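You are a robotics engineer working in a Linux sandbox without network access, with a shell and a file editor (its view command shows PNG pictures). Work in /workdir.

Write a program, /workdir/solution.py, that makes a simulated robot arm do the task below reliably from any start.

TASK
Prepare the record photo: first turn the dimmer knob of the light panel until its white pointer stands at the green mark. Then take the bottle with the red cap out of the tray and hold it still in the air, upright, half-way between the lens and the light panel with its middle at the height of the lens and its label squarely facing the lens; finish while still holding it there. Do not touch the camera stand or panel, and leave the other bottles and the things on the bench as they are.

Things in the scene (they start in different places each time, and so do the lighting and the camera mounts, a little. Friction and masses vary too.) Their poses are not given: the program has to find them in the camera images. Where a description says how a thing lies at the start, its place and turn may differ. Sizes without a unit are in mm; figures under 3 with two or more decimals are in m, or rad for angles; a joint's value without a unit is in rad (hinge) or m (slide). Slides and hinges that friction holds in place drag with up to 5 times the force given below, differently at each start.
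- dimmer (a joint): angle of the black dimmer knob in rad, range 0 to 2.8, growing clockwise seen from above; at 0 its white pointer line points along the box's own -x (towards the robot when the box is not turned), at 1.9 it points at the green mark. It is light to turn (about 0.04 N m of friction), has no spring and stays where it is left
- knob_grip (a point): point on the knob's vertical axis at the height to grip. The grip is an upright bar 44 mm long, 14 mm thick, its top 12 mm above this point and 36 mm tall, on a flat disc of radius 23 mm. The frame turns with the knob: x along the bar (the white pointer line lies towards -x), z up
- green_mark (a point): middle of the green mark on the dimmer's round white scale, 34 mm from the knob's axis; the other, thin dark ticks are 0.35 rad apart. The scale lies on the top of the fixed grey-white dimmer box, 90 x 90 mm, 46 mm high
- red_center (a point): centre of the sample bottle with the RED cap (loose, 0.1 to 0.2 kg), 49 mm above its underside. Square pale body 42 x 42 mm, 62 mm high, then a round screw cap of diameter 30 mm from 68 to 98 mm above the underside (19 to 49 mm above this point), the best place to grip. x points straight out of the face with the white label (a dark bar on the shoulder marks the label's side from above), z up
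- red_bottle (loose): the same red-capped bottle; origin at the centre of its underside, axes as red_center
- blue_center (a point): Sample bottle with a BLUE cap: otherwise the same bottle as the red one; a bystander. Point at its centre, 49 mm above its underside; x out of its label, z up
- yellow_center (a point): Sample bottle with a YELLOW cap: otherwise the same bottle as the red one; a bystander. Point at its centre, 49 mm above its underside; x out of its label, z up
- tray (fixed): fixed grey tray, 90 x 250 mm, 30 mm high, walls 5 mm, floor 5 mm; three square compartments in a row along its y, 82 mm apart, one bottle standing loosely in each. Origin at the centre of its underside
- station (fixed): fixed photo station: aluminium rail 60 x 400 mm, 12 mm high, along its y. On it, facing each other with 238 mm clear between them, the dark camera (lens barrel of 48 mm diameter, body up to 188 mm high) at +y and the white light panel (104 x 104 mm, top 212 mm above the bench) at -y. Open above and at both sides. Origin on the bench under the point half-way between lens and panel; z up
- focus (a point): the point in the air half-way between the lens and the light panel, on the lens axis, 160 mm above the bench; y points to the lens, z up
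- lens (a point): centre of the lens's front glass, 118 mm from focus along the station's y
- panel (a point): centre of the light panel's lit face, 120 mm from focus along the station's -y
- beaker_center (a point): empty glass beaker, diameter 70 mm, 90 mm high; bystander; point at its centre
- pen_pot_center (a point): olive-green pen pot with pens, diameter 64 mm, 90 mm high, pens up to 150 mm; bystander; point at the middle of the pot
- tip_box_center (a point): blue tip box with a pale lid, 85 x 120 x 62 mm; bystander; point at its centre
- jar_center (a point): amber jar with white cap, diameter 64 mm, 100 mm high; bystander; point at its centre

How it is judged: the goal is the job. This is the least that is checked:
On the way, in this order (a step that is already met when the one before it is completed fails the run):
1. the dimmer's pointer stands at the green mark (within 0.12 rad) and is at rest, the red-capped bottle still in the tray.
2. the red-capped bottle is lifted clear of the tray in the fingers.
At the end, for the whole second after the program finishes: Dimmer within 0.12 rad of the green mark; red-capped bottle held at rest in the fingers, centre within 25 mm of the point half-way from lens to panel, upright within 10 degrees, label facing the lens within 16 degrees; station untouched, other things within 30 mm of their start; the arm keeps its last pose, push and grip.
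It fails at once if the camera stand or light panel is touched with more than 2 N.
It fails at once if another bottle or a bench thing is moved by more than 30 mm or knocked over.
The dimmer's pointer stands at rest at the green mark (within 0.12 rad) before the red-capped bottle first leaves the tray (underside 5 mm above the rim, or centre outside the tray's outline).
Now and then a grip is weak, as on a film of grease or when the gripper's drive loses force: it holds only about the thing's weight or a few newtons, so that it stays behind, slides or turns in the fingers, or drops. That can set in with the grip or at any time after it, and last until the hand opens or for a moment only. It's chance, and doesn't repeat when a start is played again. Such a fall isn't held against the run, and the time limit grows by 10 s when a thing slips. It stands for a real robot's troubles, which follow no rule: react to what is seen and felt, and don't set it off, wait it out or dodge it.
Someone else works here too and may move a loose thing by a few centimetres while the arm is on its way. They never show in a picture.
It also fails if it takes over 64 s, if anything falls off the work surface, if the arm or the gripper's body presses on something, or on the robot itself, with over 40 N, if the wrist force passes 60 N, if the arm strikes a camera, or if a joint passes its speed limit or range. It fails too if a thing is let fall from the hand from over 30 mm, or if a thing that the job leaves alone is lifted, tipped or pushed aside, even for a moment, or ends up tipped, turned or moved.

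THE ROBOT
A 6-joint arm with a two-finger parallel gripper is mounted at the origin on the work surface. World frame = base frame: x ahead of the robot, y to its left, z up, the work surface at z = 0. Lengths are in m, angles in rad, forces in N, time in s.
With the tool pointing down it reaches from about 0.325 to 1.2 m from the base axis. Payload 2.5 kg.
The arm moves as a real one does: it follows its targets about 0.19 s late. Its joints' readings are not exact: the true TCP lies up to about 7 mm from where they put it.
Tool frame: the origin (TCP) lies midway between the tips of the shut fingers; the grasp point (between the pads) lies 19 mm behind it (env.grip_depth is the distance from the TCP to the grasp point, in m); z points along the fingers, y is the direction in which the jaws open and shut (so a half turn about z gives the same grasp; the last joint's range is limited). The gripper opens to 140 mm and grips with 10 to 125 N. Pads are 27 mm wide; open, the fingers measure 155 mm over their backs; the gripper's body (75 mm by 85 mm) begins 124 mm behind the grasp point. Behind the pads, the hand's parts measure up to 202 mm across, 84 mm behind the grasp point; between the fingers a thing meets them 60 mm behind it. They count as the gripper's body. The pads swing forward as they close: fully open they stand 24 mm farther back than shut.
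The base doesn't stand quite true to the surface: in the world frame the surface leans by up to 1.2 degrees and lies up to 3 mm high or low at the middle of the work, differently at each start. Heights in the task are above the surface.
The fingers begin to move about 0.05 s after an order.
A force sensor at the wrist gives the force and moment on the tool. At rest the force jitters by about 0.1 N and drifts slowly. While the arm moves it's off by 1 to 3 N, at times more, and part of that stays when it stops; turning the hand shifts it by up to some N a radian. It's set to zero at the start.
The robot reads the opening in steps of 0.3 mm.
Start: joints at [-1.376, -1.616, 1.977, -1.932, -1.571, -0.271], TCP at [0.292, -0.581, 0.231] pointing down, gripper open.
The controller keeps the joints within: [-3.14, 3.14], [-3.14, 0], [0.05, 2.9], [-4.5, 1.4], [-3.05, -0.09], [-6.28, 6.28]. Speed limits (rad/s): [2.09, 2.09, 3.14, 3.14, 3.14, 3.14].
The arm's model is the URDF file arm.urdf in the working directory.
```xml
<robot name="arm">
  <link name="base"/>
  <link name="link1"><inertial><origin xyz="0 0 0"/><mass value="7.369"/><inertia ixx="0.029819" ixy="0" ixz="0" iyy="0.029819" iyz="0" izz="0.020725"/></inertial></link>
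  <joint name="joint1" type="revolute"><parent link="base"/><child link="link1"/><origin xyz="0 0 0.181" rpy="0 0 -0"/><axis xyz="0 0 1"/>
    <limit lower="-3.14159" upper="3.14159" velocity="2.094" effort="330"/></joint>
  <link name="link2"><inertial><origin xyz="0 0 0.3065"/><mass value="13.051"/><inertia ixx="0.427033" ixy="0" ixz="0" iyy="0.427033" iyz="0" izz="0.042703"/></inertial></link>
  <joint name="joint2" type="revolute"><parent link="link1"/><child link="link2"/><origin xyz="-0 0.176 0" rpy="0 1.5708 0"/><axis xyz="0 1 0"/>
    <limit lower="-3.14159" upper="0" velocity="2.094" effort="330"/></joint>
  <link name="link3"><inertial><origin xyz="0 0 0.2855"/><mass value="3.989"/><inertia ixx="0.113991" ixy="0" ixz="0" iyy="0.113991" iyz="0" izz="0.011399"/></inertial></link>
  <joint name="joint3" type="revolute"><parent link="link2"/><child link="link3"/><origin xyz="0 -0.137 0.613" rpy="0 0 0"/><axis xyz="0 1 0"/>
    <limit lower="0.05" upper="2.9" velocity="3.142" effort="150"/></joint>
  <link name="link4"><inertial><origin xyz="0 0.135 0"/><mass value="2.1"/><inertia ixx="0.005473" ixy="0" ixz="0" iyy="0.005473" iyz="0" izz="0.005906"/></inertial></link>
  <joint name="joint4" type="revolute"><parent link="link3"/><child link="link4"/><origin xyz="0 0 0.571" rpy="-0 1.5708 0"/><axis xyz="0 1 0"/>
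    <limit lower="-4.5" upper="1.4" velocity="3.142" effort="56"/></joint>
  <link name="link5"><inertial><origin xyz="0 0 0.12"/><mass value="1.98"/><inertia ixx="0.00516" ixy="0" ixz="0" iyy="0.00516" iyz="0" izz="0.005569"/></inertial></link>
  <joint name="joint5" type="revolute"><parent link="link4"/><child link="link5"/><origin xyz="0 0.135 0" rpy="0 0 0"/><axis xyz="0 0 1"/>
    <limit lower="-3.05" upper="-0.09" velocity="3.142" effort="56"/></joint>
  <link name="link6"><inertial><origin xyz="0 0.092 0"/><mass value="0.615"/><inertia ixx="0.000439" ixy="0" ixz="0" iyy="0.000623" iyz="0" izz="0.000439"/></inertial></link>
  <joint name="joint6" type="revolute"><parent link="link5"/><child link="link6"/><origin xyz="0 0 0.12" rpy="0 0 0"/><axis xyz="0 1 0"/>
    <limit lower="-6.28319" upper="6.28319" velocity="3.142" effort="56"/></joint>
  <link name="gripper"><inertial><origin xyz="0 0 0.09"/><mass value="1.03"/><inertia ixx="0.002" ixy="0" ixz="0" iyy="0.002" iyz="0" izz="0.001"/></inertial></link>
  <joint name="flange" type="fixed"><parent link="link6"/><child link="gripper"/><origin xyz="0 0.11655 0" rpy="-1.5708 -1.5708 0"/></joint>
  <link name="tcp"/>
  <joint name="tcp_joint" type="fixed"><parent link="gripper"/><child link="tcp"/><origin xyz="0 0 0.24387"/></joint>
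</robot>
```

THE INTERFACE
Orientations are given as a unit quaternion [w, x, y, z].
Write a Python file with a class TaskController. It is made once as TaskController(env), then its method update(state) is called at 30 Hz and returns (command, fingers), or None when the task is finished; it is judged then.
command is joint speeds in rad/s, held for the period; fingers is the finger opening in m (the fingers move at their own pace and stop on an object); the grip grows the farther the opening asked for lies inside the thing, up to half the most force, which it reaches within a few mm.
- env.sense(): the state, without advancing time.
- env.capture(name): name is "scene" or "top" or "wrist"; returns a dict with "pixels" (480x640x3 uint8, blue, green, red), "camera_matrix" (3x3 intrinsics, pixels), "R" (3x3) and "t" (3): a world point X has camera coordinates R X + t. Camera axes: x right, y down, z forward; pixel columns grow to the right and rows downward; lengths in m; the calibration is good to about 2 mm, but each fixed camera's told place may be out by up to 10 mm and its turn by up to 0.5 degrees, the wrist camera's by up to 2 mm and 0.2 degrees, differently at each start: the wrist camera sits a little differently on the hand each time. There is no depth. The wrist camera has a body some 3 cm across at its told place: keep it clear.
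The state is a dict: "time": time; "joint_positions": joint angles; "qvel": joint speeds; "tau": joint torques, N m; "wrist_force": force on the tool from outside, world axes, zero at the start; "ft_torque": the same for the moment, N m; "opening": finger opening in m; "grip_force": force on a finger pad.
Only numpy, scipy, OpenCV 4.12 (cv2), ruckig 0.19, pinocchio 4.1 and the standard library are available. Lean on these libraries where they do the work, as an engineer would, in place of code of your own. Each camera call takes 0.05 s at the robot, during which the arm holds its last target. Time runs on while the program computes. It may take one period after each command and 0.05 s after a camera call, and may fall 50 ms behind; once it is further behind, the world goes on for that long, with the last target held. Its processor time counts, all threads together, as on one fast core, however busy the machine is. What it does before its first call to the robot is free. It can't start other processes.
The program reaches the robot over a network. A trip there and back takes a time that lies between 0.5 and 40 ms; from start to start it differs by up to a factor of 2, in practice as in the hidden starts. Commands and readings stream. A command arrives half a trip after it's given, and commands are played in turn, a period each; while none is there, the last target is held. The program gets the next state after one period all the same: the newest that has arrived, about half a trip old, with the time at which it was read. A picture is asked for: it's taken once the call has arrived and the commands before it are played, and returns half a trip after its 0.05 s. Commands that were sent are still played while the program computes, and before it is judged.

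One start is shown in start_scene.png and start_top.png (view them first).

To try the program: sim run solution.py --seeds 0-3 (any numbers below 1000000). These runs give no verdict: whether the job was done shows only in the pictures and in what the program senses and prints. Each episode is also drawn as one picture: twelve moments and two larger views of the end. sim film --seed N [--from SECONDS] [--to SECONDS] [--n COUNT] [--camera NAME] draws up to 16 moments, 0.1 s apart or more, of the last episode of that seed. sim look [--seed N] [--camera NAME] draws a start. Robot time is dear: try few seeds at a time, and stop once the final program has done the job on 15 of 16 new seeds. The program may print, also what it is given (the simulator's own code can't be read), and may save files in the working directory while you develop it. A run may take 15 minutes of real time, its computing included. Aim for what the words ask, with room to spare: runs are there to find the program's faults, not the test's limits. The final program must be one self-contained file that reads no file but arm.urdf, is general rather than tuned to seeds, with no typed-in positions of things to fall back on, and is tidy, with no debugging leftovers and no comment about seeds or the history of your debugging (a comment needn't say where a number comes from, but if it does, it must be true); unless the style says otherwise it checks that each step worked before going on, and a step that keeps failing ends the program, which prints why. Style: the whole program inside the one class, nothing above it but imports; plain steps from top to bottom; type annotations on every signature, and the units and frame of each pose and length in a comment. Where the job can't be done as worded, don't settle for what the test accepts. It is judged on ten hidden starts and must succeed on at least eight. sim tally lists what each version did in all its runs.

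View /workdir/start_scene.png

View /workdir/start_top.png

```bash
cd /workdir; ls -la; sim --help; sim run --help; sim look --help; sim film --help; nproc; python -V
```

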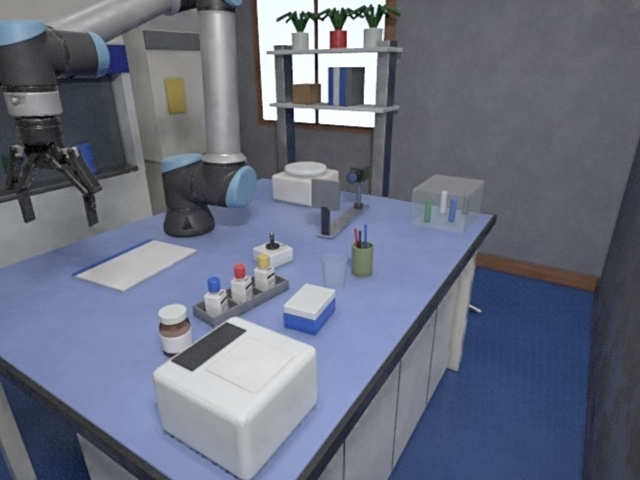

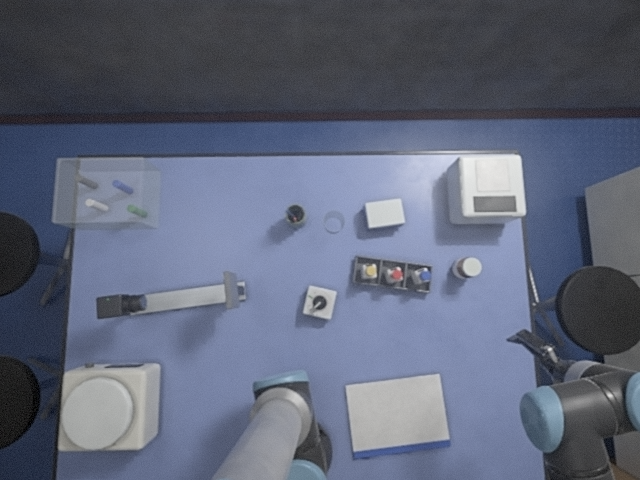

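```text
total 832
drwxr-xr-x  3 agent agent   4096 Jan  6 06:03 .
drwxr-xr-x 23 root  root    4096 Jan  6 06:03 ..
-rw-r--r--  1 agent agent   2862 Jan  1  1970 arm.urdf
drwxr-xr-x  2 agent agent   4096 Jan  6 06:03 pics
-rw-r--r--  1 agent agent 409230 Jan  1  1970 start_scene.png
-rw-r--r--  1 agent agent 424888 Jan  1  1970 start_top.png
usage: sim [-h] {run,look,film,tally} ...

positional arguments:
  {run,look,film,tally}

options:
  -h, --help            show this help message and exit
usage: sim run [-h] [--seeds SEEDS] [--film] program

positional arguments:
  program

options:
  -h, --help     show this help message and exit
  --seeds SEEDS
  --film
usage: sim look [-h] [--seed SEED] [--camera CAMERA]

options:
  -h, --help       show this help message and exit
  --seed SEED
  --camera CAMERA
usage: sim film [-h] [--seed SEED] [--from START] [--to STOP] [--n N]
                [--camera CAMERA]

options:
  -h, --help       show this help message and exit
  --seed SEED
  --from START
  --to STOP
  --n N
  --camera CAMERA
4
Python 3.13.15
```

```bash
cd /workdir; for s in 1 2 3 4 5 6; do sim look --seed $s --camera top; done; sim look --seed 1 --camera wrist; sim look --seed 1; ls pics; sim tally
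```

```text
picture: /workdir/pics/look_1.png
picture: /workdir/pics/look_2.png
picture: /workdir/pics/look_3.png
picture: /workdir/pics/look_4.png
picture: /workdir/pics/look_5.png
picture: /workdir/pics/look_6.png
picture: /workdir/pics/look_7.png
picture: /workdir/pics/look_8.png
look_1.png
look_2.png
look_3.png
look_4.png
look_5.png
look_6.png
look_7.png
look_8.png
no runs yet
```

```bash
cd /workdir; python -c "
import cv2,numpy as np
im=[cv2.imread(f'pics/look_{i}.png') for i in range(1,9)]
print([i.shape for i in im])
cv2.imwrite('m.png',np.vstack([np.hstack(im[0:2]),np.hstack(im[2:4]),np.hstack(im[4:6]),np.hstack(im[6:8])]))"
```

View /workdir/m.png

```text
[(480, 640, 3), (480, 640, 3), (480, 640, 3), (480, 640, 3), (480, 640, 3), (480, 640, 3), (480, 640, 3), (480, 640, 3)]
```

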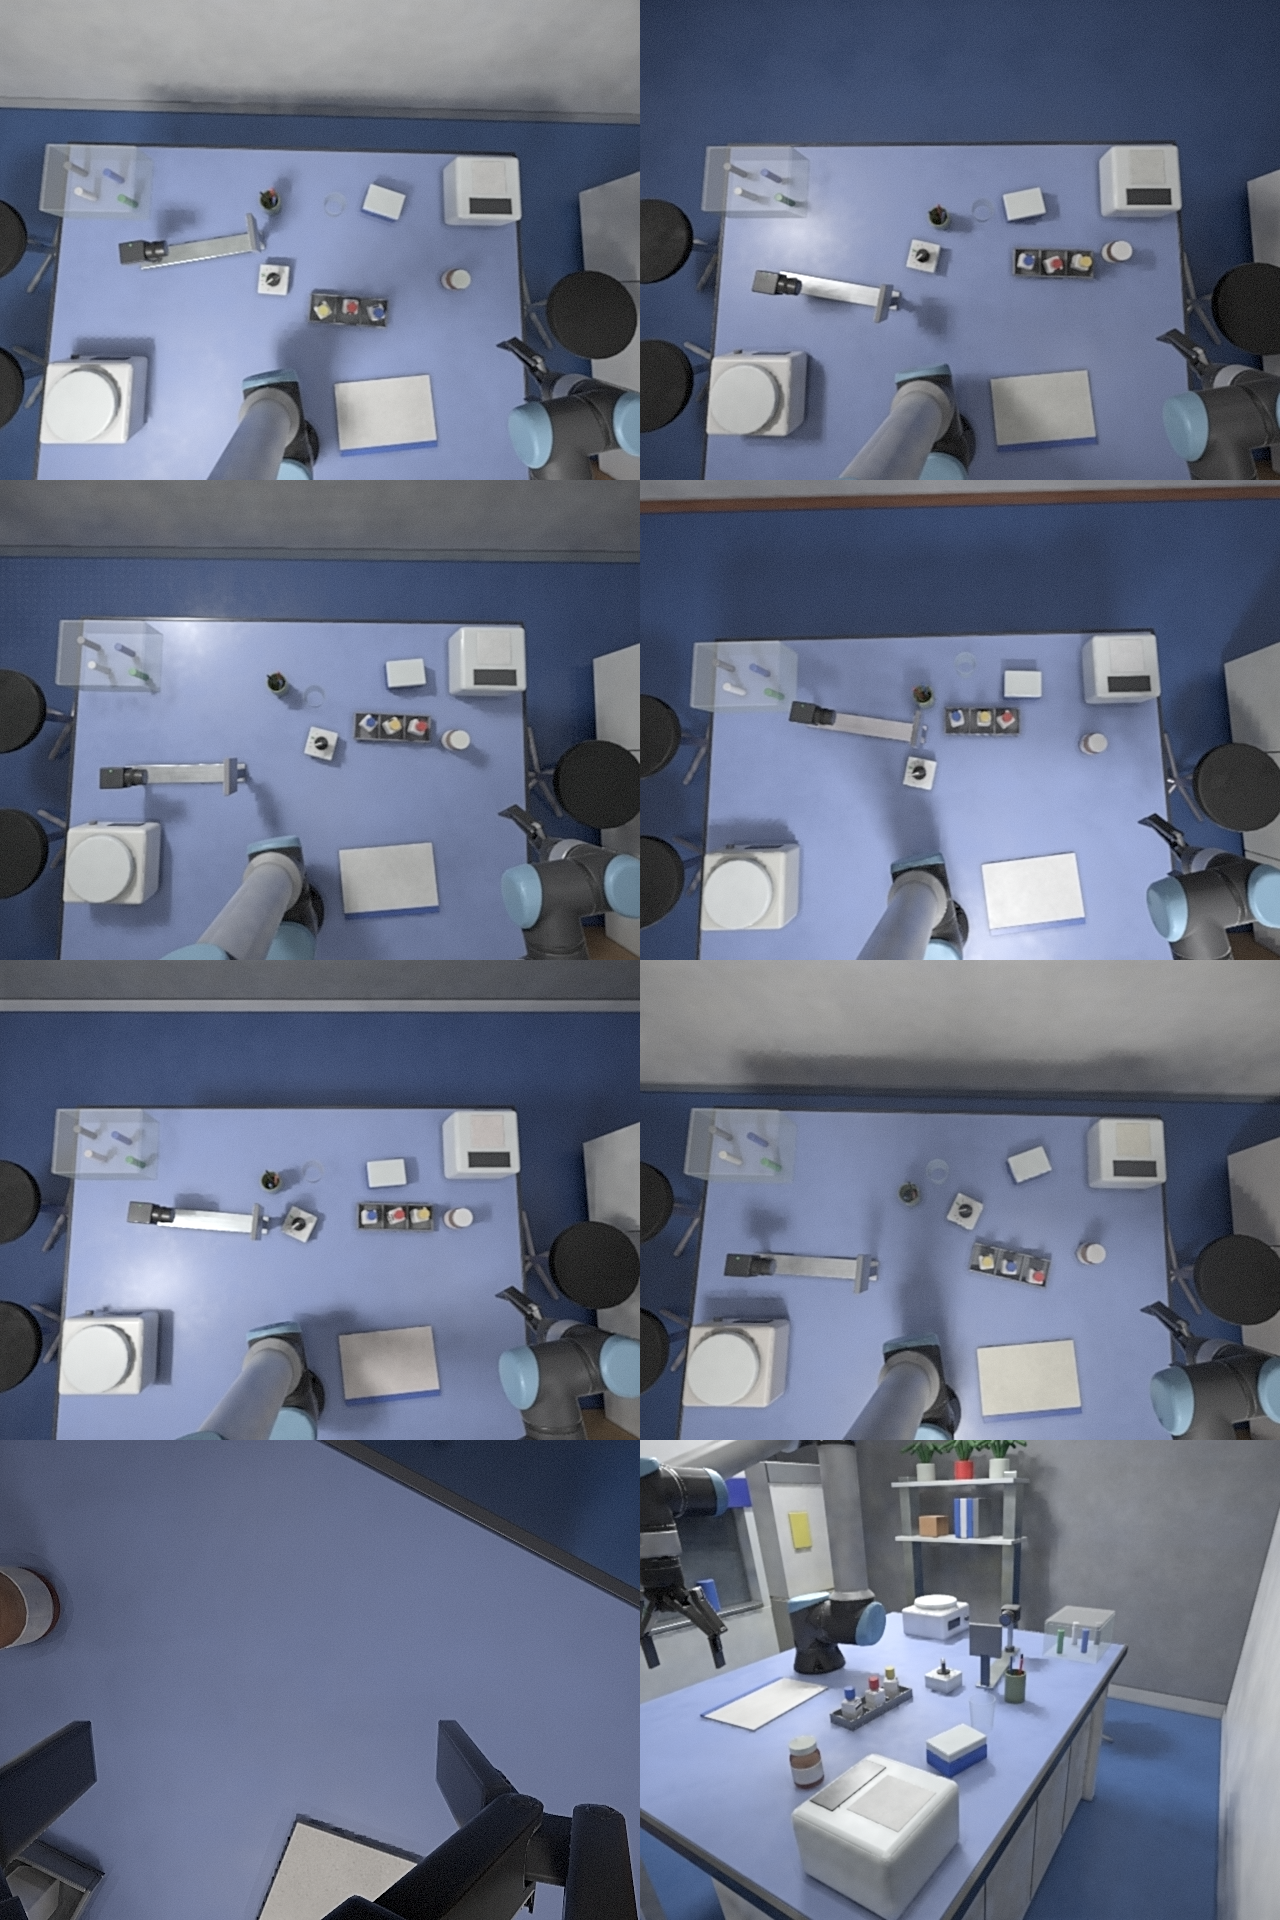

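```bash
cd /workdir; mkdir -p d; cat > probe.py <<'E'
import numpy as np, pinocchio as pin, pickle, time
np.set_printoptions(precision=4,suppress=True)
class TaskController:
    def __init__(s,env):
        s.env=env; s.m=pin.buildModelFromUrdf('arm.urdf'); s.d=s.m.createData()
        print([a for a in dir(env) if not a.startswith('_')], env.grip_depth)
    def update(s,st):
        print(st)
        pin.framesForwardKinematics(s.m,s.d,np.array(st['joint_positions']))
        T=s.d.oMf[s.m.getFrameId('tcp')].homogeneous; print(T)
        o={}
        for n in ['scene','top','wrist']:
            c=s.env.capture(n); o[n]=c
            print(n,c.keys(),c['camera_matrix'],c['R'],-c['R'].T@c['t'],sep='\n')
        C=np.eye(4);C[:3,:3]=c['R'].T;C[:3,3]=-c['R'].T@c['t']
        print(np.linalg.inv(T)@C)
        pickle.dump(o,open('d/start_%d.pkl'%(time.time()*1000),'wb'))
        return None
E
sim run probe.py --seeds 0-1; ls d pics
```

```text
seed 0: ran (1.45 s)
  peaks (forces smoothed over 0.04 s; joint_speed as a share of its limit): {'wrist_N': 0.05, 'joint_speed': 0.0}
  printed:
    ['IKError', 'capture', 'grip_depth', 'sense'] 0.0188
    {'time': 0.0, 'joint_positions': array([-1.376 , -1.6163,  1.9774, -1.9319, -1.5708, -0.271 ]), 'qvel': array([ 0.001 , -0.0008, -0.0016, -0.0017, -0.0017, -0.0001]), 'tau': array([ -0.4102, -39.1828, -44.9524,  -4.3217,  -0.0187,   0.008 ]), 'wrist_force': array([0., 0., 0.]), 'ft_torque': array([-0.    , -0.0006,  0.0004]), 'grip_force': 0.0, 'opening': 0.140104}
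    [[ 0.4491 -0.8935 -0.      0.2919]
     [-0.8935 -0.4491  0.     -0.5808]
     [-0.      0.     -1.      0.2312]
     [ 0.      0.      0.      1.    ]]
    scene
    dict_keys(['pixels', 'camera_matrix', 'R', 't'])
    [[422.5053   0.     314.8577]
     [  0.     422.5053 239.2174]
     [  0.       0.       1.    ]]
    [[ 0.8471  0.5313  0.0097]
     [ 0.2012 -0.3039 -0.9312]
     [-0.4918  0.7908 -0.3643]]
    [ 1.214  -1.0368  0.5601]
    top
    dict_keys(['pixels', 'camera_matrix', 'R', 't'])
    [[381.6681   0.     320.9376]
     [  0.     381.6681 238.6688]
     [  0.       0.       1.    ]]
    [[ 0.0082 -0.9999 -0.0116]
     [-0.9927 -0.0067 -0.1205]
     [ 0.1204  0.0125 -0.9926]]
    [ 0.4899 -0.0908  1.2667]
    wrist
    dict_keys(['pixels', 'camera_matrix', 'R', 't'])
    [[515.6469   0.     328.5492]
     [  0.     515.6469 240.2438]
     [  0.       0.       1.    ]]
    [[-0.8931 -0.4499  0.0009]
     [-0.4385  0.8708  0.2224]
     [-0.1008  0.1982 -0.975 ]]
    [ 0.3028 -0.6587  0.4551]
    [[ 0.0008 -0.975  -0.2224  0.0745]
     [ 1.      0.0006  0.001   0.0253]
     [-0.0009 -0.2224  0.975  -0.2239]
     [ 0.      0.      0.      1.    ]]
seed 1: ran (1.45 s)
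  peaks (forces smoothed over 0.04 s; joint_speed as a share of its limit): {'wrist_N': 0.04, 'joint_speed': 0.0}
  printed:
    ['IKError', 'capture', 'grip_depth', 'sense'] 0.0188
    {'time': 0.0, 'joint_positions': array([-1.376 , -1.6163,  1.9774, -1.9319, -1.5708, -0.271 ]), 'qvel': array([-0.0004,  0.0006, -0.0022,  0.    ,  0.0025,  0.0019]), 'tau': array([  0.6283, -39.9213, -44.7844,  -4.2975,   0.0463,   0.0185]), 'wrist_force': array([0., 0., 0.]), 'ft_torque': array([0.0071, 0.0047, 0.0027]), 'grip_force': 0.0, 'opening': 0.140104}
    [[ 0.4491 -0.8935 -0.      0.2919]
     [-0.8935 -0.4491  0.     -0.5808]
     [-0.      0.     -1.      0.2312]
     [ 0.      0.      0.      1.    ]]
    scene
    dict_keys(['pixels', 'camera_matrix', 'R', 't'])
    [[422.5053   0.     314.8577]
     [  0.     422.5053 239.2174]
     [  0.       0.       1.    ]]
    [[ 0.8599  0.5095 -0.0318]
     [ 0.1733 -0.3499 -0.9206]
     [-0.4802  0.7861 -0.3891]]
    [ 1.209  -1.0079  0.5563]
    top
    dict_keys(['pixels', 'camera_matrix', 'R', 't'])
    [[381.6681   0.     320.9376]
     [  0.     381.6681 238.6688]
     [  0.       0.       1.    ]]
    [[ 0.0148 -0.9996  0.0241]
     [-0.994  -0.0173 -0.1083]
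     [ 0.1087 -0.0224 -0.9938]]
    [ 0.5044 -0.0531  1.2449]
    wrist
    dict_keys(['pixels', 'camera_matrix', 'R', 't'])
    [[515.6469   0.     328.5492]
     [  0.     515.6469 240.2438]
     [  0.       0.       1.    ]]
    [[-0.8931 -0.4499  0.0009]
     [-0.4385  0.8708  0.2224]
     [-0.1008  0.1982 -0.975 ]]
    [ 0.3028 -0.6587  0.4551]
    [[ 0.0008 -0.975  -0.2224  0.0745]
     [ 1.      0.0006  0.001   0.0253]
     [-0.0008 -0.2224  0.975  -0.2239]
     [ 0.      0.      0.      1.    ]]
2 run
d:
start_1799215515385.pkl
start_1799215516217.pkl

pics:
look_1.png
look_2.png
look_3.png
look_4.png
look_5.png
look_6.png
look_7.png
look_8.png
```

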